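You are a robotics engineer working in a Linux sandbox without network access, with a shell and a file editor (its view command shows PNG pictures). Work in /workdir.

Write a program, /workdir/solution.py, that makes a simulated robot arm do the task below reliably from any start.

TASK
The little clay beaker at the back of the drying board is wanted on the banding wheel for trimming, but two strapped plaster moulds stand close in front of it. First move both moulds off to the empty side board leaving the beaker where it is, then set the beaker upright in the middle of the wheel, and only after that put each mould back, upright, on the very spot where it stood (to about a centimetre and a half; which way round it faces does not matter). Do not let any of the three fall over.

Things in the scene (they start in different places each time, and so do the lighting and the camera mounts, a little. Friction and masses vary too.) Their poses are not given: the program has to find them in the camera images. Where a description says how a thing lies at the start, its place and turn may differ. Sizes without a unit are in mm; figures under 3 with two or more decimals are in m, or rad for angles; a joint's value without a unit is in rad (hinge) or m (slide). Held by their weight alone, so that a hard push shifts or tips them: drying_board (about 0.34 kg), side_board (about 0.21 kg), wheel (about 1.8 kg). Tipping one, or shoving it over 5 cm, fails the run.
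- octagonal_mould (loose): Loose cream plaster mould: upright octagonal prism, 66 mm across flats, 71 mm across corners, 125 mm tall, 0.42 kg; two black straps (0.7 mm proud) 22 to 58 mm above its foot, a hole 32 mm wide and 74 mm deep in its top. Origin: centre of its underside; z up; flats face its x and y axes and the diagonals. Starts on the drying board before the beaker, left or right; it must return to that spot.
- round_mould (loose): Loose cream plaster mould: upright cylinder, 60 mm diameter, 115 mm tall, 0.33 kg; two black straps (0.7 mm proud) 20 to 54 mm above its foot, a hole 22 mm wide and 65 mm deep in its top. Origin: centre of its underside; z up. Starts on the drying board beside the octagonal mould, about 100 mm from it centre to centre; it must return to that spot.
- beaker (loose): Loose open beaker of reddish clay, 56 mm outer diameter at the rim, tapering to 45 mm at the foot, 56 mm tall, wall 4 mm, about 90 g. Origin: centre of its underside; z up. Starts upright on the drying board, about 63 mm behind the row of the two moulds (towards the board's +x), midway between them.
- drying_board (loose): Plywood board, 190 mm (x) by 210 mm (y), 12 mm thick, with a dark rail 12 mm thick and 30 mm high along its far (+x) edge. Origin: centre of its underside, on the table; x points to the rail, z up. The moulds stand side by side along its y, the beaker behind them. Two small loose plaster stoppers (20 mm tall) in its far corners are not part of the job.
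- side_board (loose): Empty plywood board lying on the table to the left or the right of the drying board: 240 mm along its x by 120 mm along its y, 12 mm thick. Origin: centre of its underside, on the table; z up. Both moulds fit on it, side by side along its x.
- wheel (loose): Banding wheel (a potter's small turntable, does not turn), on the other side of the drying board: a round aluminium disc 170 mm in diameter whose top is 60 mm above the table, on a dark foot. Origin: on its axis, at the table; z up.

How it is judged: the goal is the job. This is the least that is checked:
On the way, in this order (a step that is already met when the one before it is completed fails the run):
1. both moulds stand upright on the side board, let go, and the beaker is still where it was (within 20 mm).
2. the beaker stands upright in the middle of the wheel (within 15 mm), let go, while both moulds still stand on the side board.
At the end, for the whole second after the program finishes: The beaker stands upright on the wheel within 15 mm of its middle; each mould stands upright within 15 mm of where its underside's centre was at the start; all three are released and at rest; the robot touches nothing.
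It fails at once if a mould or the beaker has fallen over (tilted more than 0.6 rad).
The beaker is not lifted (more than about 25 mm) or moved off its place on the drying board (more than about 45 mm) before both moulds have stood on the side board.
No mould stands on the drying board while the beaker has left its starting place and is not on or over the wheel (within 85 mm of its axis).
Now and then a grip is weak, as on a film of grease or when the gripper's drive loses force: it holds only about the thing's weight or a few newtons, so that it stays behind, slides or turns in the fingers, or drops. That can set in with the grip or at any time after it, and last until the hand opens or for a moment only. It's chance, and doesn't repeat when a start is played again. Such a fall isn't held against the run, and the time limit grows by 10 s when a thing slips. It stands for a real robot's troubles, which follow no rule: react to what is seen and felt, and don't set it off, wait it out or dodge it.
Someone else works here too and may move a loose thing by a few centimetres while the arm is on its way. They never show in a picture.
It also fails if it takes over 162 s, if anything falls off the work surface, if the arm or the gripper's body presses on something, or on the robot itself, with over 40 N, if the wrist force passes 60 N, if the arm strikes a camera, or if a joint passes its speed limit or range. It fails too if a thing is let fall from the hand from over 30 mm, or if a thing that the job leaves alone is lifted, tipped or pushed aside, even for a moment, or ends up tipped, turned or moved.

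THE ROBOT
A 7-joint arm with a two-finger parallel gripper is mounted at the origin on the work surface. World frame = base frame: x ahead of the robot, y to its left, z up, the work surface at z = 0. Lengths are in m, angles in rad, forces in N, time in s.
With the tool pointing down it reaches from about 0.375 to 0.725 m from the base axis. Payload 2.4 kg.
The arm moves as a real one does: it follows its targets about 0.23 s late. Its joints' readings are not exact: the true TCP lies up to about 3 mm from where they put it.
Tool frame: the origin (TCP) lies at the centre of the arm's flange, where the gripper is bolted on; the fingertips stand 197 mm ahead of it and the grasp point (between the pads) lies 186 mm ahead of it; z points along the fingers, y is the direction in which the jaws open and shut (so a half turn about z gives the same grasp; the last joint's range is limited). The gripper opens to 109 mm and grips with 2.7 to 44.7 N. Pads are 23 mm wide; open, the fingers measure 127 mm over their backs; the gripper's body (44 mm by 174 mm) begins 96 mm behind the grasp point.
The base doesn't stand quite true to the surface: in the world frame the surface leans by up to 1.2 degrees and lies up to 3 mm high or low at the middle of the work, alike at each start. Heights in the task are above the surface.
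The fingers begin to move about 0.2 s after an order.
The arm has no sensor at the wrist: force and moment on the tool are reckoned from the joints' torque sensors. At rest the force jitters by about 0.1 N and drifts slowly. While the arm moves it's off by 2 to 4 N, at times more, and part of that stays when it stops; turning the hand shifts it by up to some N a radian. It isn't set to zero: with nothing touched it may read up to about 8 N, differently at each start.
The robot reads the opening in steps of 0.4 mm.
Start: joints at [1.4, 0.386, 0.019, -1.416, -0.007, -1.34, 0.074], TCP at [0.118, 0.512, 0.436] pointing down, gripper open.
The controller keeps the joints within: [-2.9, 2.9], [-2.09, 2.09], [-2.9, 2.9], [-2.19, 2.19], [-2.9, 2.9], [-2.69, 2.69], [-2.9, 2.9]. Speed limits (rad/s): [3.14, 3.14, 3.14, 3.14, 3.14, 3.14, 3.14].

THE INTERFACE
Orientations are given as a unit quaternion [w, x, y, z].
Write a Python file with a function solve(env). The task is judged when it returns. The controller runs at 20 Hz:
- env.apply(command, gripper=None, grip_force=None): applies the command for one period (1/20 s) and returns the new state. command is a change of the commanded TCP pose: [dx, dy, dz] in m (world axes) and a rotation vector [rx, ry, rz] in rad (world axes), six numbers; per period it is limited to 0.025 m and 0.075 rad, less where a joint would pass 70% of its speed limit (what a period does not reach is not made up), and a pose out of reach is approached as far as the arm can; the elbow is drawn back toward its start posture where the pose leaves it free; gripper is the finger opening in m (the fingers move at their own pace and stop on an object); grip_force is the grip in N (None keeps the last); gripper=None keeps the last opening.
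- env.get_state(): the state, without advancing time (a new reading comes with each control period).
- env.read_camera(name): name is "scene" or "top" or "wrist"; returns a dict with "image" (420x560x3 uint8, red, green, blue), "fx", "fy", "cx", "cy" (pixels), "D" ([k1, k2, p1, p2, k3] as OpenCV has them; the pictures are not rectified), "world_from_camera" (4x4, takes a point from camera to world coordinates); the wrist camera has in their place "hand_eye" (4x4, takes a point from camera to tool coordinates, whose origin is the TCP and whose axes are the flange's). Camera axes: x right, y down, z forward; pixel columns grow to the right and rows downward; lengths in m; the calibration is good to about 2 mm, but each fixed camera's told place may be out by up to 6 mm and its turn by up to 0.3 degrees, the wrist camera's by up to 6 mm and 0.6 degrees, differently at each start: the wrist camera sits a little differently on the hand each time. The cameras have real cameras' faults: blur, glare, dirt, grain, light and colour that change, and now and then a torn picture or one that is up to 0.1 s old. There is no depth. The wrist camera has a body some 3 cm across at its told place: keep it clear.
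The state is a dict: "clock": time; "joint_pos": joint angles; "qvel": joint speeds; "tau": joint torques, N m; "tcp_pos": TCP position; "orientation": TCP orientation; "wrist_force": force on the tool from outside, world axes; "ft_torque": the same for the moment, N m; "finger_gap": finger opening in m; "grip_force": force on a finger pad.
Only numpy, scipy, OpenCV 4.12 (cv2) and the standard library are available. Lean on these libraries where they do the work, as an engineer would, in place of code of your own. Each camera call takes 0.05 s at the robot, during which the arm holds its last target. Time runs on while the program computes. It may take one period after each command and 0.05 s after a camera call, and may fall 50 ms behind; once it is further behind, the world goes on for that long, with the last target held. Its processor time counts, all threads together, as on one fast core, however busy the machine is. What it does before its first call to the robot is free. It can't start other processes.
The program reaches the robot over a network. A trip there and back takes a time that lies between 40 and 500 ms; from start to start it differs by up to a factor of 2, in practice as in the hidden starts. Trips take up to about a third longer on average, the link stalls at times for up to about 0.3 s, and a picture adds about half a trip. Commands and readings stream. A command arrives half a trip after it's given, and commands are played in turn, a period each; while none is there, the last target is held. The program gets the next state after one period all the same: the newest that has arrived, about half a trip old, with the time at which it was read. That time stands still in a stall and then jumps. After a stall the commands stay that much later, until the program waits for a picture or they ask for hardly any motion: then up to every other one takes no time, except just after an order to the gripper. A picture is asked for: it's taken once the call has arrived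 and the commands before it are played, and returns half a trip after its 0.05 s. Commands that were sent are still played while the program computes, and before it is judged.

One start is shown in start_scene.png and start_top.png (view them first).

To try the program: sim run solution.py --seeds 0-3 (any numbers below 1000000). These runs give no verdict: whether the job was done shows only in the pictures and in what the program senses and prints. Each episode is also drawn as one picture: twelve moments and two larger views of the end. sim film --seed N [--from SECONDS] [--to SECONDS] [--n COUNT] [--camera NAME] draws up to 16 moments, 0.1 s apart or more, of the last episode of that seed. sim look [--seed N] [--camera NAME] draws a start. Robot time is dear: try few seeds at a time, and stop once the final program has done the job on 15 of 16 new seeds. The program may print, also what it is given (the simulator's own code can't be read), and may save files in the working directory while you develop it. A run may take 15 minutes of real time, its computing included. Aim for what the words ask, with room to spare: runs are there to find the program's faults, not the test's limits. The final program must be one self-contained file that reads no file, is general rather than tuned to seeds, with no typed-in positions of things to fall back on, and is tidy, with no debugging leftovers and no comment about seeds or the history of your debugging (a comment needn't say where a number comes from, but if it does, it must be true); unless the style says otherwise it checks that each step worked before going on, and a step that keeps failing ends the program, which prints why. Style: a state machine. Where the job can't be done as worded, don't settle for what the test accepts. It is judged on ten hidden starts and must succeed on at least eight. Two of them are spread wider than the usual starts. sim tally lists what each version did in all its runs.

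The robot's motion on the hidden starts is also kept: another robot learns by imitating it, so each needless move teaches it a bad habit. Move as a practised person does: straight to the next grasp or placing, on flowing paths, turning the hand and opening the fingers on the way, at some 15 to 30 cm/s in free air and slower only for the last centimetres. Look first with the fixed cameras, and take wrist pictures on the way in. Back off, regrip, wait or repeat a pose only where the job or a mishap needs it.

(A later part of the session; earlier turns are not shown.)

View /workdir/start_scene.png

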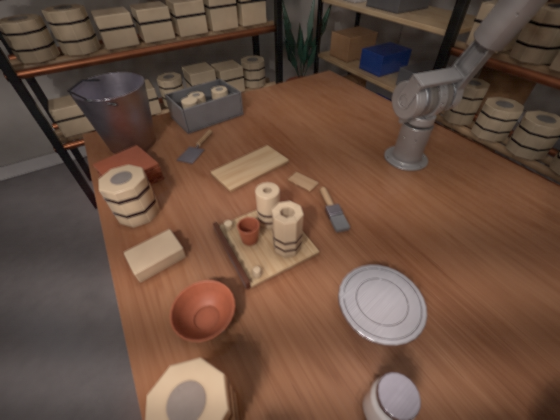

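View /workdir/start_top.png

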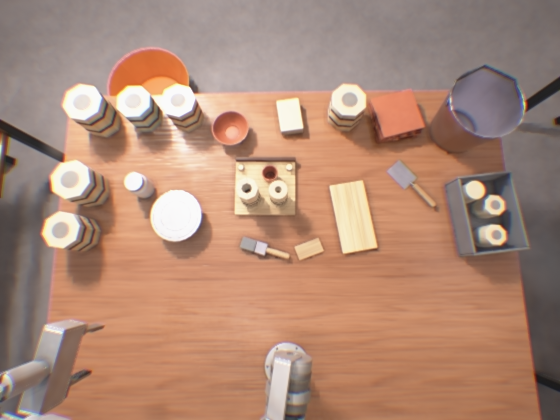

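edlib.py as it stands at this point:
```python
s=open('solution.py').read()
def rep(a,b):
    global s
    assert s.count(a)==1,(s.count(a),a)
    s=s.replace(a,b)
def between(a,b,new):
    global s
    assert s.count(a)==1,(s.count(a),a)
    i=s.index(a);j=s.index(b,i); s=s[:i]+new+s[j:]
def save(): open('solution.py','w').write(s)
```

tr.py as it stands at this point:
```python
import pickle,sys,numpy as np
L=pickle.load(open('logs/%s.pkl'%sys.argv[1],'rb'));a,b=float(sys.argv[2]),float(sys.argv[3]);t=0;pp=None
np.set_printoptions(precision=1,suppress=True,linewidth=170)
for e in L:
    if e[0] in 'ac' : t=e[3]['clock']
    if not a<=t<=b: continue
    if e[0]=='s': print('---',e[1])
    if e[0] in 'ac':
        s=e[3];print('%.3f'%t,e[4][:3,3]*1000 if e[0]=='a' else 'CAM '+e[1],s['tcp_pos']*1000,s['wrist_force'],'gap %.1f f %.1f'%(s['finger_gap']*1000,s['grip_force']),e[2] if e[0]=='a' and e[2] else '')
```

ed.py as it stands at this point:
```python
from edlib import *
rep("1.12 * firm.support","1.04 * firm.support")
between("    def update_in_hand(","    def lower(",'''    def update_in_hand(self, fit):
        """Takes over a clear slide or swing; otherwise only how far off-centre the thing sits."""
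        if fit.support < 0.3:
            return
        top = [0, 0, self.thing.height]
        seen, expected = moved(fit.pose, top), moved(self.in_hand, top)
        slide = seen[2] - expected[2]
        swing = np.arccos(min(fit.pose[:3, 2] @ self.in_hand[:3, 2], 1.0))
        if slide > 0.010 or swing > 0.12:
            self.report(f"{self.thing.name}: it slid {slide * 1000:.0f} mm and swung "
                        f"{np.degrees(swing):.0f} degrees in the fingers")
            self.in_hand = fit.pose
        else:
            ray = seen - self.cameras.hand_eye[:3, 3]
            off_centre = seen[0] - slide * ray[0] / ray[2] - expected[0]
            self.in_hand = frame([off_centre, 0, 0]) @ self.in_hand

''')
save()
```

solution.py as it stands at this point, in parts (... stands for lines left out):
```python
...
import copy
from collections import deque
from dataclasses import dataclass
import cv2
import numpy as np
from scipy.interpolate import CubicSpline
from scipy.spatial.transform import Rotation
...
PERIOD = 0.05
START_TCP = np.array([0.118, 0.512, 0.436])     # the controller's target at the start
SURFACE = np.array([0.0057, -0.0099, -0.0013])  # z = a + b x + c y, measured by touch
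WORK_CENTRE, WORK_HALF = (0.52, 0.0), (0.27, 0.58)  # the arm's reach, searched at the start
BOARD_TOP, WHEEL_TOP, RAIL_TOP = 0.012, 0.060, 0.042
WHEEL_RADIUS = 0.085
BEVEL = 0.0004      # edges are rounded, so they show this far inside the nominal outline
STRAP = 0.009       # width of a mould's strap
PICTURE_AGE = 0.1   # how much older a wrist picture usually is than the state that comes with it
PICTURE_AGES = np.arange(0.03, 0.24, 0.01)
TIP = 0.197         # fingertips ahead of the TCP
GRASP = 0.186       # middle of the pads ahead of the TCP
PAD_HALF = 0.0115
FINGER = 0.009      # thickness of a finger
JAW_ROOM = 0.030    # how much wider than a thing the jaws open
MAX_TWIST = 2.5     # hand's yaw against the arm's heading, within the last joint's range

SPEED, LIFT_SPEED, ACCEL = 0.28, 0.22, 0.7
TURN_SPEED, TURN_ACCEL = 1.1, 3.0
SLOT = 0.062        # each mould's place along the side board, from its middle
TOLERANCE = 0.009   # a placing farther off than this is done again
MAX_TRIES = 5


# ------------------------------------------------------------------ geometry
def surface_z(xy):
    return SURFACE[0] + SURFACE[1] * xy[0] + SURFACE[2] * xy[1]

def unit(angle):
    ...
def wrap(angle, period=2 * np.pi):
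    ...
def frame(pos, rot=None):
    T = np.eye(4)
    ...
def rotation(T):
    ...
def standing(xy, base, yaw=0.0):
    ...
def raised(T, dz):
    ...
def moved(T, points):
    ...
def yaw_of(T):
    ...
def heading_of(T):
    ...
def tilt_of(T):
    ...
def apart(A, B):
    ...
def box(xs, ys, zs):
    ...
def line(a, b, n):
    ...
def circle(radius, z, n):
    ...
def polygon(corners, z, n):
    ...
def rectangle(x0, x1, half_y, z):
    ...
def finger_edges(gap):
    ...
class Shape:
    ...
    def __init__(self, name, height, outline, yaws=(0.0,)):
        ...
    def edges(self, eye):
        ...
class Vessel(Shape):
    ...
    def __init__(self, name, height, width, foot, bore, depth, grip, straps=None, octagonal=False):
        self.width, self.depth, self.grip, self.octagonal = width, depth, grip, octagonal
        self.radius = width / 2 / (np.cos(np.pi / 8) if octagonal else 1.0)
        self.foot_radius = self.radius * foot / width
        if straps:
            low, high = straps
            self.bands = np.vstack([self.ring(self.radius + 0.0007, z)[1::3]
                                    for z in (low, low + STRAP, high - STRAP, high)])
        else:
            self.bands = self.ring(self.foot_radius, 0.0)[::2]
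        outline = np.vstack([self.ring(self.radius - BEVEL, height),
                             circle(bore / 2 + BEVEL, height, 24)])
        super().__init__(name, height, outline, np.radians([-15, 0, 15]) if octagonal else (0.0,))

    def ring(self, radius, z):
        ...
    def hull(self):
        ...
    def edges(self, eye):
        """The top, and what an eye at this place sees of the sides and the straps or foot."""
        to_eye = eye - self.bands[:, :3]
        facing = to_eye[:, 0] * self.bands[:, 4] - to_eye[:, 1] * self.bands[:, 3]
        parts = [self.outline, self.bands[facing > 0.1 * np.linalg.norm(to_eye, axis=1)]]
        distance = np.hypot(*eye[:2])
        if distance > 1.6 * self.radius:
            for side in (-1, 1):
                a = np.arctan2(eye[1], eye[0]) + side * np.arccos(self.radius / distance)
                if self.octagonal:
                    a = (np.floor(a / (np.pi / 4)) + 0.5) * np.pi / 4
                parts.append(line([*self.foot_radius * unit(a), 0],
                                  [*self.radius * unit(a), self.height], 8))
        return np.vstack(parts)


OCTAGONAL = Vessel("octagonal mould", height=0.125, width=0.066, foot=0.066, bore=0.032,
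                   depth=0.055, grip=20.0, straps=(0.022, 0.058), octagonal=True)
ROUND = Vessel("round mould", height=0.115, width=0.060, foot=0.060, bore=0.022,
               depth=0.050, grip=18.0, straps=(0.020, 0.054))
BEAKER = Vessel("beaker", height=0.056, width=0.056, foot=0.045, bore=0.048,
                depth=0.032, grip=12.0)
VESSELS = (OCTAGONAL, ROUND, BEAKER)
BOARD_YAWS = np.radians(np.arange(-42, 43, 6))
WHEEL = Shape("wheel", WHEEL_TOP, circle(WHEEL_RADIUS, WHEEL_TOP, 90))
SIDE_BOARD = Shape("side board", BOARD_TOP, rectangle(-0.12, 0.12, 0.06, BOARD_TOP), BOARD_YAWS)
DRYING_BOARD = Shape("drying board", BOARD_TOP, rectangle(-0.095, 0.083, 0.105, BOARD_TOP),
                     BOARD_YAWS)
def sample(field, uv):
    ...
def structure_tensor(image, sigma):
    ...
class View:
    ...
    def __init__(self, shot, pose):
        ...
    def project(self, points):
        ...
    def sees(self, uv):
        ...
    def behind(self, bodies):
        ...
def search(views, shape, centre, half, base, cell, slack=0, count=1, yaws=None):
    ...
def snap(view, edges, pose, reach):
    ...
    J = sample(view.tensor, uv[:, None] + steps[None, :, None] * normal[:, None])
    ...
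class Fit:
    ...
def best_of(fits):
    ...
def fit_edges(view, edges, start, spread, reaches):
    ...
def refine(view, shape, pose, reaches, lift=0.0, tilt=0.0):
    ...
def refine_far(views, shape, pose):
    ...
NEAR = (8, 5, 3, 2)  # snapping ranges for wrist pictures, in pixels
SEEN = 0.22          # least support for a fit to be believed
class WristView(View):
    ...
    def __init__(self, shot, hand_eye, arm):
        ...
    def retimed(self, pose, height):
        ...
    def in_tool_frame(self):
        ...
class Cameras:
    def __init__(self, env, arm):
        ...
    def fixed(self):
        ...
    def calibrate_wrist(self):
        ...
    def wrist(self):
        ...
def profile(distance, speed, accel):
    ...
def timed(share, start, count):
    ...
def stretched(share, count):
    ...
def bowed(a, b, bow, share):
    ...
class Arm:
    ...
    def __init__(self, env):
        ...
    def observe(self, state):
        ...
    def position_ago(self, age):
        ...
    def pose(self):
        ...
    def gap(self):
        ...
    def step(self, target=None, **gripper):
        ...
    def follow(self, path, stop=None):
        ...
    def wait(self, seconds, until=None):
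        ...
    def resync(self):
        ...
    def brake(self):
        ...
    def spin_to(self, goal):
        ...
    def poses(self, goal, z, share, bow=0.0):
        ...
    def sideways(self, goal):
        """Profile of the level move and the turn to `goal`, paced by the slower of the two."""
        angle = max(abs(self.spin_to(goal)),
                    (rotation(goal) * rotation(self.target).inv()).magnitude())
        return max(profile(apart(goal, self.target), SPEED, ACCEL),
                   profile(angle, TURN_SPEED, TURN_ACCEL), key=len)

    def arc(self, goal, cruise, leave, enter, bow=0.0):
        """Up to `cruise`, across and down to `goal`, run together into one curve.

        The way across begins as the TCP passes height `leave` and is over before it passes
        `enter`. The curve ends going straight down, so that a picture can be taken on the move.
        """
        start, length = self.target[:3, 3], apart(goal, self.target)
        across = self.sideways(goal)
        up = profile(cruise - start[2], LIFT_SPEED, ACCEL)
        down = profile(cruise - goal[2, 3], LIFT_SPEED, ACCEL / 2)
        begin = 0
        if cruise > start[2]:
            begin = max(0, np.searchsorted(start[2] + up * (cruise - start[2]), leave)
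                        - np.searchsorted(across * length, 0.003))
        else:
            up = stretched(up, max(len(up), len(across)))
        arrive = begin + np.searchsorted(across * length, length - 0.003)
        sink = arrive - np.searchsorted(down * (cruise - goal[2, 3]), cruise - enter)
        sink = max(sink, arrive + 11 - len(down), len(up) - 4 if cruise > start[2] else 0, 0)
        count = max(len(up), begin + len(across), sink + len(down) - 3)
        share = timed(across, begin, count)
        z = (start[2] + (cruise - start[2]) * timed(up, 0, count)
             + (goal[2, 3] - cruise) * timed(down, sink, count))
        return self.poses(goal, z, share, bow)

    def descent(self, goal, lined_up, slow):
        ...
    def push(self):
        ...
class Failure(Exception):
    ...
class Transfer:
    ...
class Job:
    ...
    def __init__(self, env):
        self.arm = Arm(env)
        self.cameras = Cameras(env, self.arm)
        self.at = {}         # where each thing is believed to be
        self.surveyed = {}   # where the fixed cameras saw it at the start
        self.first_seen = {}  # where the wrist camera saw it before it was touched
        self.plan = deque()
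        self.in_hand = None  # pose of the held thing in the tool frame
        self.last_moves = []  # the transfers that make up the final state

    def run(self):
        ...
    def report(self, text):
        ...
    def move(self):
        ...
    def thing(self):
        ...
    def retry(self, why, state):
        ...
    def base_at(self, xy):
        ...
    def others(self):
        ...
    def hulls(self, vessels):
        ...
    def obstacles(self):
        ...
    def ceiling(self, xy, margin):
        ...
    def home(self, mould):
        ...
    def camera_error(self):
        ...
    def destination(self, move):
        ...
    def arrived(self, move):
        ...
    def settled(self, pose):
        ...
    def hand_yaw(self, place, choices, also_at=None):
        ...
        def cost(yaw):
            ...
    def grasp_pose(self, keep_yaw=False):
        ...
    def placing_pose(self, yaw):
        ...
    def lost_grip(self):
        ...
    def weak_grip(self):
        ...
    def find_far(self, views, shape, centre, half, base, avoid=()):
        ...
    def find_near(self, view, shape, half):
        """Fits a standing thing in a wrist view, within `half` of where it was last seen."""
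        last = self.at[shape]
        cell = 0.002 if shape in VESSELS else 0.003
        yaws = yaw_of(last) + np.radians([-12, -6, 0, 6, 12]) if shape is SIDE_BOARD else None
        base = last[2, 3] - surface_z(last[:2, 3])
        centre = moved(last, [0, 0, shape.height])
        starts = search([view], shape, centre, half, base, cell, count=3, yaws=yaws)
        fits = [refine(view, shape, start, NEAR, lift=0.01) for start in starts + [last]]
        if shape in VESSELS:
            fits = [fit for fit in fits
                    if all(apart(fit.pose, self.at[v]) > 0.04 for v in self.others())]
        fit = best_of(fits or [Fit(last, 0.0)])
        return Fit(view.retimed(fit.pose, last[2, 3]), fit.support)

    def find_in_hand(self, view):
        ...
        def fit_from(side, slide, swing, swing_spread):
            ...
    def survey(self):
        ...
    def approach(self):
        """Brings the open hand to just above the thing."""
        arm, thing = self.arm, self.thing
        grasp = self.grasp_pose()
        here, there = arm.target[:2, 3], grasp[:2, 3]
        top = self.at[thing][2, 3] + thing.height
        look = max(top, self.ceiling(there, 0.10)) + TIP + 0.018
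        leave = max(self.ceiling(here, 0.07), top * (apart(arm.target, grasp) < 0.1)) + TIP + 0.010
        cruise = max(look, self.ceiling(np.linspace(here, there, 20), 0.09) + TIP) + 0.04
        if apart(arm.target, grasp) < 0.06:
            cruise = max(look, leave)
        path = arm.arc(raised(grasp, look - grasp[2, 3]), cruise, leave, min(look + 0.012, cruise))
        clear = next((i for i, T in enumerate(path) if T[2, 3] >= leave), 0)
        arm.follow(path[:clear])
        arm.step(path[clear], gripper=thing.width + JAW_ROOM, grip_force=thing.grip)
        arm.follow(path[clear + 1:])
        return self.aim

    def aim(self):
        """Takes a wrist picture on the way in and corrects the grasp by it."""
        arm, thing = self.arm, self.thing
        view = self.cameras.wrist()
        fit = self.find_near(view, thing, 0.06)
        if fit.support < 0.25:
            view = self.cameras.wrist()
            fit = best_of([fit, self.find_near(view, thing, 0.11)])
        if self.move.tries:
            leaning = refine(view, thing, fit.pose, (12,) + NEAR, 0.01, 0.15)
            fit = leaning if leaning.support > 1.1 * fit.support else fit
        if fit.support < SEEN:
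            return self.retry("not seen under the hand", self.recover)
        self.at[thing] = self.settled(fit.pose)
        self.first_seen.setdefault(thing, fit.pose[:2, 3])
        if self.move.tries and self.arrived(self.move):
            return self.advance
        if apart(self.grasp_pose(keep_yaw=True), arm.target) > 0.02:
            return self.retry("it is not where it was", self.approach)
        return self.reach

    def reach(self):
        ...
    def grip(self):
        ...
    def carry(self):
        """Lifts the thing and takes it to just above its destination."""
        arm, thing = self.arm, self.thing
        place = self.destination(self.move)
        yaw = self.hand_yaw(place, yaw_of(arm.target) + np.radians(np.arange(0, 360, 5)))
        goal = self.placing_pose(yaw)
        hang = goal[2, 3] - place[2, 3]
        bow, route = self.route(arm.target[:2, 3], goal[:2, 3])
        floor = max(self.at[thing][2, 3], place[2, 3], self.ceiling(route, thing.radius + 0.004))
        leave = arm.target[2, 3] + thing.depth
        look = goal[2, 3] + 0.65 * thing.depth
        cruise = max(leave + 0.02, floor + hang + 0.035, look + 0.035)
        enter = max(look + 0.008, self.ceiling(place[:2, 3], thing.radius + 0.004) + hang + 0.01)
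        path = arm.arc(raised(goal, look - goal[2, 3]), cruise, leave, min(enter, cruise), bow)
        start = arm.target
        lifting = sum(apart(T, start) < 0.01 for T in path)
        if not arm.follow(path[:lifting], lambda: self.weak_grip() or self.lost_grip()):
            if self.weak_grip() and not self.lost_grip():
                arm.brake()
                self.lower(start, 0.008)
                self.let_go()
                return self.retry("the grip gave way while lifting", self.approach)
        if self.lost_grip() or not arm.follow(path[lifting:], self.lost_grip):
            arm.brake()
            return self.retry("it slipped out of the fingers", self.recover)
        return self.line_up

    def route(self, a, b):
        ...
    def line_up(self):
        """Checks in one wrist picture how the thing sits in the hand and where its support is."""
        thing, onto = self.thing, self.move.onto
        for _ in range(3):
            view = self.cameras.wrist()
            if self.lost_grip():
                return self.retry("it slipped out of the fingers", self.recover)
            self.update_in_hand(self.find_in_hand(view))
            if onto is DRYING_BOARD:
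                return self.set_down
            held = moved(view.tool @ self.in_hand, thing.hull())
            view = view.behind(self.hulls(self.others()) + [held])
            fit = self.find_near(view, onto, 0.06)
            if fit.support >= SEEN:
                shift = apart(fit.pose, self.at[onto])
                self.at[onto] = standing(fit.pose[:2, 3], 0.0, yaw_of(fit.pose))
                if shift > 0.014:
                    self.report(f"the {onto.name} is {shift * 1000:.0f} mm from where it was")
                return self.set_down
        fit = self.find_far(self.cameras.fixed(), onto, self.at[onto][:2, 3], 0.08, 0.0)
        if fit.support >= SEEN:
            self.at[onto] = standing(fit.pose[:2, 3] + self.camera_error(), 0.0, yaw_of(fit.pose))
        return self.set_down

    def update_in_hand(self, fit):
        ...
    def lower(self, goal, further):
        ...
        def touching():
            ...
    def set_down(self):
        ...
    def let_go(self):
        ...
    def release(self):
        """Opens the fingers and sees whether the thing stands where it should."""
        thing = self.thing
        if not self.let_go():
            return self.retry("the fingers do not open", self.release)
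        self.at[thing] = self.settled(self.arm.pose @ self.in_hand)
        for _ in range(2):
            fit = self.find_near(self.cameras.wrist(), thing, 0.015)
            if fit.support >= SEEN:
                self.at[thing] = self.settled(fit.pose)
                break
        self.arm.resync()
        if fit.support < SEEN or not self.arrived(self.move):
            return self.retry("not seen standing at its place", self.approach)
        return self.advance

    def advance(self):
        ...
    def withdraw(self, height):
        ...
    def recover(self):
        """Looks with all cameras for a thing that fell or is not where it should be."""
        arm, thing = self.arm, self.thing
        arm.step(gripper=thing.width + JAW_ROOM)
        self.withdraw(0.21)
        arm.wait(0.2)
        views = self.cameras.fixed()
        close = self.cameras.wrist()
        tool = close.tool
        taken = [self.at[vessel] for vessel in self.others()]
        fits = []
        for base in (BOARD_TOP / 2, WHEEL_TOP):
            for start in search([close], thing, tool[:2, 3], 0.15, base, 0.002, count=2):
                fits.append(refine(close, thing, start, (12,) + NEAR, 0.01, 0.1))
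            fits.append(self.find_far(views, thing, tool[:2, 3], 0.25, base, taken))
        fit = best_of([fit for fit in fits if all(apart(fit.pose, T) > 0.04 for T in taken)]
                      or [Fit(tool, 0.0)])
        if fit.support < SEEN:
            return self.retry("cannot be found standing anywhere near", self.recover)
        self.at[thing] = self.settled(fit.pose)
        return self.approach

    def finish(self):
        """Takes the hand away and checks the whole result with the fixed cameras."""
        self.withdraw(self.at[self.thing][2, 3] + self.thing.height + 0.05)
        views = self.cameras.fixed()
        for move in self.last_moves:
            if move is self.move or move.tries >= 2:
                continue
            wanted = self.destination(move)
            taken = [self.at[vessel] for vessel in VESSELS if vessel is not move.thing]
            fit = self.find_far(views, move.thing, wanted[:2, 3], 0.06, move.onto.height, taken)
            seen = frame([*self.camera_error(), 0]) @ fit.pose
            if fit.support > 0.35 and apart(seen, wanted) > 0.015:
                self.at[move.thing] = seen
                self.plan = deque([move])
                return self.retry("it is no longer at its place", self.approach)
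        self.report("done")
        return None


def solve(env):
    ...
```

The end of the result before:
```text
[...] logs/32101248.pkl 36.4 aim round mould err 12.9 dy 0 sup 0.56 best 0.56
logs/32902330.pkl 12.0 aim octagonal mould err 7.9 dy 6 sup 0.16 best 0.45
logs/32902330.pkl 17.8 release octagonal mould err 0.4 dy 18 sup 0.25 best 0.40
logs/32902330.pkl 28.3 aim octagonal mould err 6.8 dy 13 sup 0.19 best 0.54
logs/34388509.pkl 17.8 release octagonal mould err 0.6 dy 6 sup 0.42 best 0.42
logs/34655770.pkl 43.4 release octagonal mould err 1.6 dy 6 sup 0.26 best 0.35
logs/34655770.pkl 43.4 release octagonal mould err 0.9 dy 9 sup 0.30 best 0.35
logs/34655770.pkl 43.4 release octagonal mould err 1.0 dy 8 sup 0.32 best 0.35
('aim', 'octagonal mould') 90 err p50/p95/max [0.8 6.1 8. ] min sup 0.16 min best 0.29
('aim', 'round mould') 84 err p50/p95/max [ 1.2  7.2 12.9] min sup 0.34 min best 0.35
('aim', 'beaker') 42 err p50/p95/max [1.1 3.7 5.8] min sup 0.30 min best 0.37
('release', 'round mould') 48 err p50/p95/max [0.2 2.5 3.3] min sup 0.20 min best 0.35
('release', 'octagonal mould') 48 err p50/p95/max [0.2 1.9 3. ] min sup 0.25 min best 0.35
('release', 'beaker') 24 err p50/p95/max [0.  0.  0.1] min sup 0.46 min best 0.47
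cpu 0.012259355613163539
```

```bash
cd /workdir; sed -i 's/^rng=/WristView.retimed=lambda s,p,h:p\nrng=/; s/range(6)/range(12)/; s/er>5 or/er>3.5 or/' t7.py; python3 t7.py | tail -25
cat > ed.py <<'E'
from edlib import *
rep("np.radians([-15, 0, 15]) if octagonal else (0.0,))","yaws)")
rep("        super().__init__(name, height, outline, ","        yaws = np.radians([-18, -9, 0, 9, 18]) if octagonal else (0.0,)\n        super().__init__(name, height, outline, ")
rep('''        starts = search([view], shape, centre, half, base, cell, count=3, yaws=yaws)
''','''        starts = [start for slack, dz in ((0, 0.0), (1, 0.008), (1, -0.008)) for start in
                  search([view], shape, centre, half, base + dz, cell, slack, count=2, yaws=yaws)]
''')
rep('''        fit = best_of(fits or [Fit(last, 0.0)])
''','''        fit = best_of(fits or [Fit(last, 0.0)])
        fit = best_of([fit, refine(view, shape, fit.pose, (14,) + NEAR, lift=0.01)])
''')
save()
E
python3 ed.py; echo; python3 t7.py
```

```text
logs/32902330.pkl 9.3 release round mould err 5.6 dy 0 sup 0.16 best 0.43
logs/32902330.pkl 12.2 aim octagonal mould err 6.4 dy 0 sup 0.21 best 0.44
logs/32902330.pkl 12.2 aim octagonal mould err 5.9 dy 0 sup 0.21 best 0.44
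logs/32902330.pkl 17.8 release octagonal mould err 3.6 dy 3 sup 0.24 best 0.39
logs/32902330.pkl 28.3 aim octagonal mould err 17.3 dy 14 sup 0.19 best 0.54
logs/32902330.pkl 28.3 aim octagonal mould err 6.7 dy 15 sup 0.20 best 0.54
logs/32902330.pkl 34.4 release octagonal mould err 4.8 dy 7 sup 0.24 best 0.39
logs/32902330.pkl 34.4 release octagonal mould err 0.9 dy 5 sup 0.37 best 0.39
logs/32902330.pkl 34.4 release octagonal mould err 3.5 dy 21 sup 0.19 best 0.39
logs/34388509.pkl 17.8 release octagonal mould err 0.7 dy 5 sup 0.41 best 0.42
logs/34388509.pkl 17.8 release octagonal mould err 0.8 dy 5 sup 0.40 best 0.42
logs/34388509.pkl 20.4 aim beaker err 5.4 dy 0 sup 0.33 best 0.47
logs/34655770.pkl 21.0 aim beaker err 3.7 dy 0 sup 0.26 best 0.37
logs/34655770.pkl 21.0 aim beaker err 4.0 dy 0 sup 0.33 best 0.37
logs/34655770.pkl 21.0 aim beaker err 7.1 dy 0 sup 0.31 best 0.37
logs/34655770.pkl 43.4 release octagonal mould err 11.7 dy 7 sup 0.23 best 0.36
logs/34655770.pkl 43.4 release octagonal mould err 1.0 dy 9 sup 0.32 best 0.36
logs/34655770.pkl 43.4 release octagonal mould err 0.9 dy 9 sup 0.32 best 0.36
('aim', 'octagonal mould') 180 err p50/p95/max [ 0.   0.7 17.3] min sup 0.19 min best 0.29
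('aim', 'round mould') 168 err p50/p95/max [0.  0.1 1.7] min sup 0.34 min best 0.35
('aim', 'beaker') 84 err p50/p95/max [0.1 5.2 7.1] min sup 0.25 min best 0.37
('release', 'round mould') 96 err p50/p95/max [0.  2.3 5.6] min sup 0.16 min best 0.38
('release', 'octagonal mould') 96 err p50/p95/max [ 0.2  3.1 11.7] min sup 0.19 min best 0.36
('release', 'beaker') 48 err p50/p95/max [0.  0.1 0.1] min sup 0.45 min best 0.47
cpu 0.013490733291421617

logs/34388509.pkl 17.8 release octagonal mould err 0.7 dy 5 sup 0.42 best 0.42
logs/34388509.pkl 17.8 release octagonal mould err 0.7 dy 6 sup 0.42 best 0.42
logs/34388509.pkl 17.8 release octagonal mould err 0.7 dy 5 sup 0.42 best 0.42
logs/34388509.pkl 17.8 release octagonal mould err 0.7 dy 5 sup 0.42 best 0.42
logs/34388509.pkl 17.8 release octagonal mould err 0.7 dy 5 sup 0.42 best 0.42
logs/34388509.pkl 17.8 release octagonal mould err 0.8 dy 5 sup 0.41 best 0.42
logs/34388509.pkl 17.8 release octagonal mould err 0.6 dy 5 sup 0.42 best 0.42
logs/34655770.pkl 43.4 release octagonal mould err 0.3 dy 6 sup 0.33 best 0.36
logs/34655770.pkl 43.4 release octagonal mould err 0.4 dy 6 sup 0.34 best 0.36
logs/34655770.pkl 43.4 release octagonal mould err 0.5 dy 6 sup 0.34 best 0.36
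('aim', 'octagonal mould') 180 err p50/p95/max [0.1 0.4 0.5] min sup 0.28 min best 0.29
('aim', 'round mould') 168 err p50/p95/max [0.  0.2 0.3] min sup 0.34 min best 0.35
('aim', 'beaker') 84 err p50/p95/max [0.1 0.2 0.8] min sup 0.36 min best 0.37
('release', 'round mould') 96 err p50/p95/max [0.  0.3 0.6] min sup 0.38 min best 0.39
('release', 'octagonal mould') 96 err p50/p95/max [0.2 0.9 1.1] min sup 0.33 min best 0.36
('release', 'beaker') 48 err p50/p95/max [0.  0.1 0.1] min sup 0.45 min best 0.47
cpu 0.032554457585016884
```

```bash
cd /workdir; cat > ed.py <<'E'
from edlib import *
between("            held = moved(view.tool @ self.in_hand","        fit = self.find_far(self.cameras.fixed(), onto",'''            if self.update_support(view, view.tool @ self.in_hand):
                return self.set_down
''')
rep('''    def update_in_hand(''','''    def update_support(self, view, thing_pose):
        """Looks past the thing for the side board or the wheel, which somebody may have moved."""
        onto = self.move.onto
        hidden = self.hulls(self.others()) + [moved(thing_pose, self.thing.hull())]
        fit = self.find_near(view.behind(hidden), onto, 0.06)
        if fit.support < 0.3:
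            return False
        shift = apart(fit.pose, self.at[onto])
        if shift > 0.015:
            self.report(f"the {onto.name} is {shift * 1000:.0f} mm from where it was")
        self.at[onto] = standing(fit.pose[:2, 3], 0.0, yaw_of(fit.pose))
        return True

    def update_in_hand(''')
rep('''            fit = self.find_near(self.cameras.wrist(), thing, 0.015)
            if fit.support >= SEEN:
                self.at[thing] = self.settled(fit.pose)
''','''            view = self.cameras.wrist()
            fit = self.find_near(view, thing, 0.015)
            if fit.support >= SEEN:
                self.at[thing] = self.settled(fit.pose)
                if self.move.onto is WHEEL:
                    self.update_support(view, fit.pose)
''')
rep('''        thing, onto = self.thing, self.move.onto
        for _ in range(3):''','''        thing, onto = self.thing, self.move.onto
        for _ in range(2):''')
rep('''            if onto is DRYING_BOARD:
                return self.set_down
            if self.update_support(''','''            if onto is DRYING_BOARD or self.update_support(''')
rep("if fit.support < 0.25:","if fit.support < 0.27:")
save()
E
python3 ed.py
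cat > inj.py <<'E'
exec(open('/workdir/dev.py').read())
_apply=W.apply
RNG=[None];ST={'n':-1}
_carry=Job.carry
def carry(self):
    if RNG[0] is None: RNG[0]=np.random.default_rng(int(abs(self.surveyed[WHEEL][0,3])*1e4))
    ST['n']=0 if self.move.tries==0 else -1
    ST['at']=int(RNG[0].integers(1,36)); ST['dur']=int(RNG[0].choice([3,5,99,99])); 
    return _carry(self)
Job.carry=carry
def apply(s,c,**k):
    if ST['n']>=0:
        ST['n']+=1;j=JOB[0]
        if 'gripper' in k: ST['n']=-1
        elif ST['n']==ST['at']:
            print('INJECT',j.thing.name,'%.1f'%j.arm.state['clock'],ST); k=dict(grip_force=2.7)
            if j.thing is BEAKER or ST['dur']==99 and RNG[0].random()<.7: k['gripper']=j.thing.width+.001; ST['re']=ST['at']+(6 if ST['dur']==99 else 2)
        elif ST['n']==ST.get('re'): k=dict(gripper=0.0); ST['re']=None
        elif ST['n']==ST['at']+ST['dur']: k=dict(grip_force=j.thing.grip)
    return _apply(s,c,**k)
W.apply=apply
E
sim run inj.py --seeds 14-15
```

```text
seed 14: stopped at 41.33 s: the force at the wrist passed 60 N (41.33 s, 1.18 s of it while the program computed)
  peaks (forces smoothed over 0.04 s; joint_speed as a share of its limit): {'wrist_N': 61.35, 'joint_speed': 0.63}
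  printed:
          find_near round mould sup 0.45 at [483. -47.  13.] d [-0.4 -8.4 -0.3] tilt 0.0 dyaw 0 cpu 0.02
    INJECT round mould 6.2 {'n': 17, 'at': 17, 'dur': 99}
          find_in_hand round mould sup 0.51 at [ -1.  -0. 266.] d [-1.3 -0.3  3.4] tilt 0.8 dyaw 0 cpu 0.04
          find_near side board sup 0.74 at [399. 229.   1.] d [ 1.2 -5.4 -0.7] tilt 0.0 dyaw -0 cpu 0.06
          find_near round mould sup 0.51 at [338. 221.  12.] d [ 0.3 -2.2 -2.1] tilt 0.0 dyaw -0 cpu 0.03
       9.4 s  round mould stands on the side board, 2.8 mm from its place
          find_near octagonal mould sup 0.47 at [ 509. -145.   13.] d [-0.1 -7.7 -0.1] tilt 0.0 dyaw -1 cpu 0.06
    INJECT octagonal mould 14.0 {'n': 11, 'at': 11, 'dur': 99, 're': None}
      14.9 s  octagonal mould: it slipped out of the fingers
          find_near octagonal mould sup 0.43 at [ 517. -140.   13.] d [ 0.8 -3.3 -0. ] tilt 0.1 dyaw -6 cpu 0.06
          find_in_hand octagonal mould sup 0.46 at [ -1.  -0. 268.] d [-1.  -0.3  0.8] tilt 1.0 dyaw 0 cpu 0.05
          find_near side board sup 0.75 at [401. 231.   1.] d [ 2.   1.5 -0.1] tilt 0.0 dyaw 0 cpu 0.07
          find_near octagonal mould sup 0.43 at [464. 235.  13.] d [-0.5 -0.8  0.6] tilt 0.0 dyaw 0 cpu 0.03
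      23.9 s  octagonal mould stands on the side board, 1.5 mm from its place
          find_near beaker sup 0.48 at [570. -77.  13.] d [ 3.3 -5.9  0.7] tilt 0.0 dyaw 0 cpu 0.03
    INJECT beaker 28.8 {'n': 26, 'at': 26, 'dur': 3, 're': None}
      29.7 s  beaker: it slipped out of the fingers
          find_far beaker sup 0.20 at [ 331. -119.    9.] d [-239.7  -41.7   -3.6] tilt 0.0 dyaw 0 cpu 0.04
          find_near beaker sup 0.17 at [ 552. -623.    1.] d [ -4.8 -32.2   0.4] tilt 0.0 dyaw 0 cpu 0.03
          find_near beaker sup 0.17 at [ 549. -628.    1.] d [ -8.  -36.8  -0. ] tilt 0.0 dyaw 0 cpu 0.03
      33.6 s  beaker: not seen under the hand
          find_near beaker sup 0.19 at [ 535. -622.    2.] d [-19.6 -14.1   1.1] tilt 0.0 dyaw -0 cpu 0.04
          find_near beaker sup 0.16 at [ 550. -625.   11.] d [ -4.4 -16.8  10.1] tilt 0.0 dyaw -0 cpu 0.04
      36.8 s  beaker: not seen under the hand
          find_near beaker sup 0.34 at [ 553. -614.   75.] d [ 1.3 -4.4 -0.6] tilt 0.0 dyaw -0 cpu 0.03
      39.4 s  beaker: it is not where it was
          find_near beaker sup 0.18 at [ 553. -644.   12.] d [  0.1 -29.8  10.9] tilt 0.0 dyaw 0 cpu 0.04
          find_near beaker sup 0.15 at [ 555. -634.    2.] d [  1.5 -20.6   0.5] tilt 0.0 dyaw 0 cpu 0.03
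    log 34064154
seed 15: ran (20.74 s, 0.72 s of it while the program computed)
  peaks (forces smoothed over 0.04 s; joint_speed as a share of its limit): {'wrist_N': 6.51, 'joint_speed': 0.23}
  printed:
          find_near octagonal mould sup 0.49 at [573. 192.  13.] d [ 2.  -4.8  1. ] tilt 0.0 dyaw 2 cpu 0.05
    INJECT octagonal mould 6.2 {'n': 24, 'at': 24, 'dur': 99}
          find_in_hand octagonal mould sup 0.45 at [  0.   0. 265.] d [ 1.9  0.5 -2. ] tilt 0.7 dyaw 1 cpu 0.04
          find_near side board sup 0.71 at [450. 380.   1.] d [ 2.3 -4.8  0.2] tilt 0.0 dyaw -0 cpu 0.06
          find_near octagonal mould sup 0.44 at [390. 385.  13.] d [-1.2  0.8  0.1] tilt 0.0 dyaw -0 cpu 0.03
       9.2 s  octagonal mould stands on the side board, 1.5 mm from its place
          find_near round mould sup 0.53 at [531.  97.  12.] d [-0.6 -5.1 -0.3] tilt 0.0 dyaw 0 cpu 0.03
    INJECT round mould 14.5 {'n': 29, 'at': 29, 'dur': 99}
      15.3 s  round mould: it slipped out of the fingers
          find_far round mould sup 0.20 at [625. 174.   5.] d [94.3 76.8 -7. ] tilt 0.0 dyaw 0 cpu 0.04
          find_far round mould sup 0.19 at [486. 397.  60.] d [-44.4 300.2  48. ] tilt 0.0 dyaw 0 cpu 0.05
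      16.8 s  round mould: cannot be found standing anywhere near
          find_far round mould sup 0.19 at [625. 174.   5.] d [94.2 76.6 -7. ] tilt 0.0 dyaw 0 cpu 0.06
          find_far round mould sup 0.19 at [487. 397.  60.] d [-43.9 300.3  48. ] tilt 0.0 dyaw 0 cpu 0.06
      17.6 s  round mould: cannot be found standing anywhere near
          find_far round mould sup 0.19 at [625. 174.   5.] d [94.1 76.6 -7. ] tilt 0.0 dyaw 0 cpu 0.06
          find_far round mould sup 0.19 at [487. 397.  60.] d [-43.6 300.3  48. ] tilt 0.0 dyaw 0 cpu 0.06
      18.5 s  round mould: cannot be found standing anywhere near
          find_far round mould sup 0.19 at [625. 174.   5.] d [94.1 76.7 -7. ] tilt 0.0 dyaw 0 cpu 0.05
          find_far round mould sup 0.19 at [487. 397.  60.] d [-43.8 299.9  48. ] tilt 0.0 dyaw 0 cpu 0.05
      19.3 s  round mould: cannot be found standing anywhere near
    Stopped: the round mould did not get to the side board: cannot be found standing anywhere near
    log 31700199
seed 14 drawn, picture: /workdir/pics/film_24_14.png
seed 15 drawn, picture: /workdir/pics/film_24_15.png
2 run
```

```bash
cd /workdir; sim film --seed 14 --from 28.8 --to 30.6 --n 12 --camera scene; sim film --seed 15 --from 14.5 --to 16.2 --n 12 --camera scene; python3 tr.py 31700199 14.3 15.6
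```

View /workdir/pics/film_24_14.png

View /workdir/pics/film_24_15.png

```text
picture: /workdir/pics/part_0_14.png
picture: /workdir/pics/part_1_15.png
14.342 [519.6 285.5 344.3] [525.9 200.1 345.4] [-0.9 -2.6 -2.9] gap 58.2 f 18.0 
14.408 [518.6 299.4 344.3] [524.7 218.3 345.6] [ 0.4 -1.5 -1.1] gap 58.2 f 18.0 
14.458 [517.6 313.4 344.3] [523.8 232.1 345.7] [-0.9 -2.7 -1.2] gap 58.2 f 18.0 
14.500 [516.6 326.7 344.3] [522.9 243.7 345.8] [-0.2 -1.4 -1.9] gap 58.2 f 18.0 
14.550 [515.7 338.9 344.3] [521.9 257.7 345.8] [-1.1 -0.5 -1.8] gap 58.2 f 18.0 {'grip_force': 2.7, 'gripper': 0.061}
14.608 [514.9 349.4 344.1] [520.6 274.1 345.9] [-0.8 -1.3 -3.2] gap 58.2 f 18.0 
14.642 [514.3 358.1 343.3] [519.8 283.6 345.9] [-2.1 -2.3 -2.4] gap 58.6 f 2.7 
14.700 [513.8 365.  341.8] [518.3 300.1 345.9] [-0.3 -1.6 -2.8] gap 58.6 f 2.7 
14.750 [513.4 370.3 339.5] [516.7 314.2 345.8] [-1.1 -1.7 -1.1] gap 58.6 f 2.7 
14.792 [513.1 373.8 336.4] [515.7 324.9 345.6] [-0.9  0.  -1.4] gap 58.6 f 2.7 
14.858 [513.  375.5 332.6] [514.8 339.4 345.4] [-2.4 -2.   0.4] gap 59.8 f 0.0 {'gripper': 0.0}
14.900 [513.  376.1 328.1] [514.2 347.1 345.2] [-2.  -0.9  2.1] gap 60.5 f 0.0 
14.950 [513.  376.1 323.3] [513.6 355.  343.9] [-0.3 -1.7  0.7] gap 60.9 f 0.0 
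15.008 [513.  376.1 318.7] [513.4 362.3 341.5] [1.9 0.5 2.4] gap 61.3 f 0.0 
15.050 [513.  376.1 314.9] [512.6 365.7 338.9] [-0.9 -0.8  1.7] gap 61.3 f 0.0 
15.108 [513.  376.1 311.8] [512.1 369.1 334.2] [-1.  -0.5  1.6] gap 60.9 f 0.0 
--- line_up
15.308 CAM wrist [513.2 375.  319.4] [-0.9 -0.2  2.4] gap 40.4 f 0.0 
--- recover
15.358 [513.  376.1 309.6] [512.8 375.3 316.3] [ 0.2 -0.1  2.2] gap 33.0 f 0.0 {'gripper': 0.09}
15.392 [513.  376.1 309.6] [512.6 375.4 314.7] [ 0.1 -0.2  2.7] gap 28.3 f 0.0 
15.433 [513.  376.1 310.2] [512.5 375.5 313.2] [ 0.2 -0.9  3. ] gap 22.1 f 0.0 
15.508 [513.  376.1 312. ] [512.5 375.7 311.6] [-1.   0.1  2.9] gap 10.9 f 0.0 
15.558 [513.  376.1 315.6] [512.5 375.7 311. ] [-1.4 -0.2  2.7] gap 4.3 f 0.0
```

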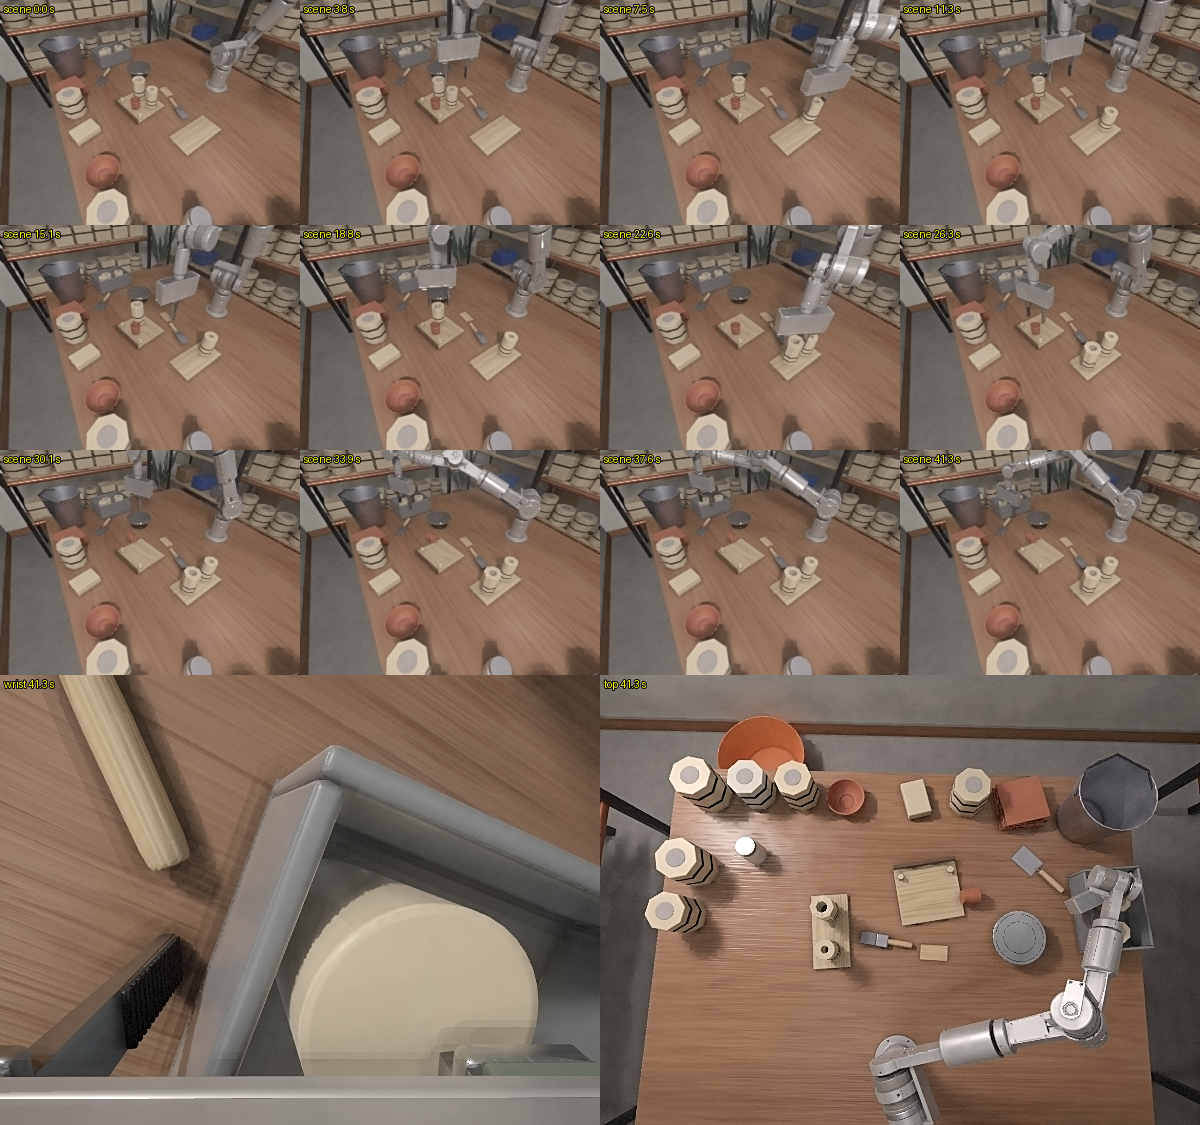

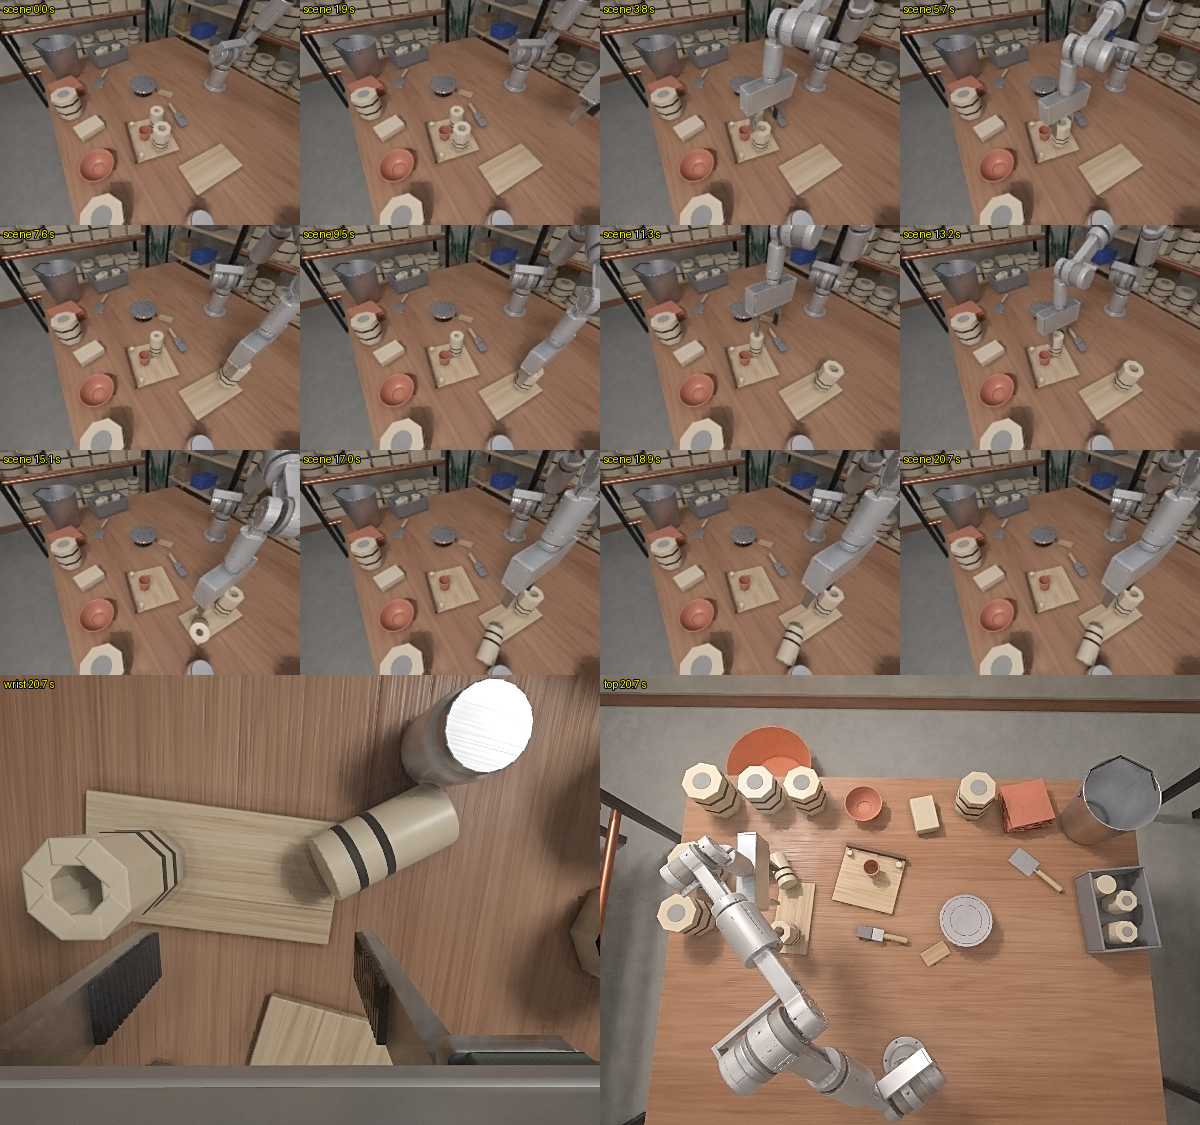

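```bash
cd /workdir; cat > ed.py <<'E'
from edlib import *
rep("depth=0.055, grip=20.0","depth=0.047, grip=16.0")
rep("depth=0.050, grip=18.0","depth=0.045, grip=15.0")
rep("depth=0.032, grip=12.0","depth=0.032, grip=10.0")
rep("def arc(self, goal, cruise, leave, enter, bow=0.0):","def arc(self, goal, cruise, leave, enter, straight, bow=0.0):")
rep("`enter`. The curve ends going straight down, so that a picture can be taken on the move.","`enter`. The last `straight` periods go straight down, for a picture taken on the move.")
rep("arrive + 11 - len(down)","arrive + straight + 3 - len(down)")
rep("min(look + 0.012, cruise))","min(look + 0.012, cruise),\n                       straight=8)")
between("        look = goal[2, 3] + 0.65","        if self.lost_grip() or not",'''        # At the look height the fingertips still clear the thing if it has dropped out of them.
        look = goal[2, 3] + thing.depth + 0.002
        cruise = max(leave + 0.02, floor + hang + 0.035, look + 0.025)
        enter = max(look + 0.005, self.ceiling(place[:2, 3], thing.radius + 0.004) + hang + 0.01)
        path = arm.arc(raised(goal, look - goal[2, 3]), cruise, leave, min(enter, cruise),
                       straight=7 if self.move.onto is WHEEL else 3, bow=bow)
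        start = arm.target
        self.trail = route
        lifting = next(i for i, T in enumerate(path) if T[2, 3] > leave - 0.022)
        if not arm.follow(path[:lifting], self.weak_grip) and not self.lost_grip():
            self.lower(start, 0.008)
            self.let_go()
            return self.retry("the grip gave way while lifting", self.approach)
''')
rep("        self.in_hand = None  # pose","        self.trail = None    # points near which the thing must be if it goes missing\n        self.in_hand = None  # pose")
rep('''        here, there = arm.target[:2, 3], grasp[:2, 3]
''','''        here, there = arm.target[:2, 3], grasp[:2, 3]
        if not self.move.tries:
            self.trail = np.array([there])
''')
rep('''        fits = [refine(view, shape, start, NEAR, lift=0.01) for start in starts + [last]]
''','''        fits = [refine(view, shape, start, NEAR, lift=0.01) for start in starts + [last]]
        fits = [fit for fit in fits if abs(fit.pose[2, 3] - last[2, 3]) < 0.025]
''')
rep('''        fit = best_of(fits or [Fit(last, 0.0)])
        fit = best_of([fit, refine''','''        if not fits:
            return Fit(last, 0.0)
        fit = best_of(fits)
        fit = best_of([fit, refine''')
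between("        taken = [self.at[vessel] for vessel in self.others()]\n        fits = []","    def finish(",'''        low, high = self.trail.min(0), self.trail.max(0)
        centre, half = (low + high) / 2, (high - low) / 2 + STRAY
        fits = []
        for base in (BOARD_TOP / 2, WHEEL_TOP):
            fits += [refine(close, thing, start, (12,) + NEAR, lift=0.01, tilt=0.1)
                     for start in search([close], thing, centre, half, base, 0.002, 1, count=4)]
            fits += [refine_far(views, thing, start)
                     for start in search(views, thing, centre, half, base, 0.002, 2, count=6)]
        fits = [fit for fit in fits if fit.support > 0.24 and self.plausible(fit.pose)]
        if not fits:
            return self.retry("it is not standing anywhere near; it may have fallen over",
                              self.recover)
        self.at[thing] = self.settled(best_of(fits).pose)
        return self.approach

    def plausible(self, pose):
        """Whether the missing thing could be standing like this."""
        xy = pose[:2, 3]
        return (np.linalg.norm(self.trail - xy, axis=1).min() < STRAY
                and abs(pose[2, 3] - surface_z(xy) - self.base_at(xy)) < 0.018
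                and tilt_of(pose) < 0.45
                and all(apart(pose, self.at[vessel]) > 0.045 for vessel in self.others()))

''')
rep("        tool = close.tool\n","")
rep("MAX_TRIES = 5","STRAY = 0.09        # how far from its route a missing thing is looked for\nMAX_TRIES = 5")
rep('''        if fit.support < SEEN:
            return self.retry("not seen under''','''        if fit.support < SEEN or not self.plausible(fit.pose):
            return self.retry("not seen under''')
rep('"""Whether the missing thing could be standing like this."""','"""Whether the thing to be moved could be standing like this."""')
rep('''                self.plan = deque([move])
''','''                self.plan, self.trail = deque([move]), np.array([seen[:2, 3]])
''')
save()
E
python3 ed.py
cat > inj2.py <<'E'
exec(open('/workdir/dev.py').read())
RNG=[None];OFF={}
_dest=Job.destination;_rel=Job.release;_sup=Job.update_support;_app=Job.approach
def rng(self):
    if RNG[0] is None: RNG[0]=np.random.default_rng(int(abs(self.surveyed[WHEEL][0,3])*1e4))
    return RNG[0]
def first(self): return id(self.move) not in OFF or OFF[id(self.move)] is not None
def dest(self,move):
    T=_dest(self,move)
    if move is not self.move or not first(self) or self.in_hand is None: return T
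    if id(move) not in OFF:
        a=self.at[move.thing][:2,3];b=T[:2,3]
        # a spot on the way: on the table, or across the edge of a board
        want=rng(self).choice([0,1]);c=[]
        for u in np.linspace(.15,.9,120):
            xy=a+u*(b-a);ring=[self.base_at(xy+move.thing.radius*unit(t)) for t in np.arange(12)*np.pi/6]
            if max(ring)>.02 or any(np.linalg.norm(xy-self.at[v][:2,3])<.085 for v in self.others()): continue
            n=sum(r>0 for r in ring)
            c.append((abs(n-4*want),xy,max(ring)))
        _,xy,h=min(c,key=lambda x:x[0]);OFF[id(move)]=standing(xy,h);print('INJECT',move.thing.name,np.round(xy,3),h,want)
    return OFF[id(move)]
def rel(self):
    if first(self):
        self.let_go();OFF[id(self.move)]=None;self.arm.wait(.2)
        return self.retry('injected loss',self.recover)
    return _rel(self)
Job.destination=dest;Job.release=rel
Job.update_support=lambda s,*a: True if first(s) else _sup(s,*a)
E
sim run inj2.py --seeds 14-15 | grep -v find_in
```

```text
seed 14: ran (13.9 s, 0.73 s of it while the program computed)
  peaks (forces smoothed over 0.04 s; joint_speed as a share of its limit): {'wrist_N': 10.08, 'joint_speed': 0.25}
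  printed:
          find_near round mould sup 0.46 at [483. -47.  13.] d [-0.3 -8.4 -0.3] tilt 0.0 dyaw 0 cpu 0.02
    INJECT round mould [0.448 0.019] 0.012 1
       8.3 s  round mould: injected loss
      10.1 s  round mould: it is not standing anywhere near; it may have fallen over
      10.8 s  round mould: it is not standing anywhere near; it may have fallen over
      11.7 s  round mould: it is not standing anywhere near; it may have fallen over
      12.5 s  round mould: it is not standing anywhere near; it may have fallen over
    Stopped: the round mould did not get to the side board: it is not standing anywhere near; it may have fallen over
    log 34064154
seed 15: ran (14.14 s, 0.91 s of it while the program computed)
  peaks (forces smoothed over 0.04 s; joint_speed as a share of its limit): {'wrist_N': 11.89, 'joint_speed': 0.23}
  printed:
          find_near octagonal mould sup 0.50 at [573. 192.  12.] d [ 1.8 -4.3  0.3] tilt 0.0 dyaw 2 cpu 0.06
    INJECT octagonal mould [0.521 0.247] 0.012 1
       8.3 s  octagonal mould: injected loss
      10.1 s  octagonal mould: it is not standing anywhere near; it may have fallen over
      10.9 s  octagonal mould: it is not standing anywhere near; it may have fallen over
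      11.8 s  octagonal mould: it is not standing anywhere near; it may have fallen over
      12.7 s  octagonal mould: it is not standing anywhere near; it may have fallen over
    Stopped: the octagonal mould did not get to the side board: it is not standing anywhere near; it may have fallen over
    log 31700199
seed 14 drawn, picture: /workdir/pics/film_26_14.png
seed 15 drawn, picture: /workdir/pics/film_26_15.png
2 run
```

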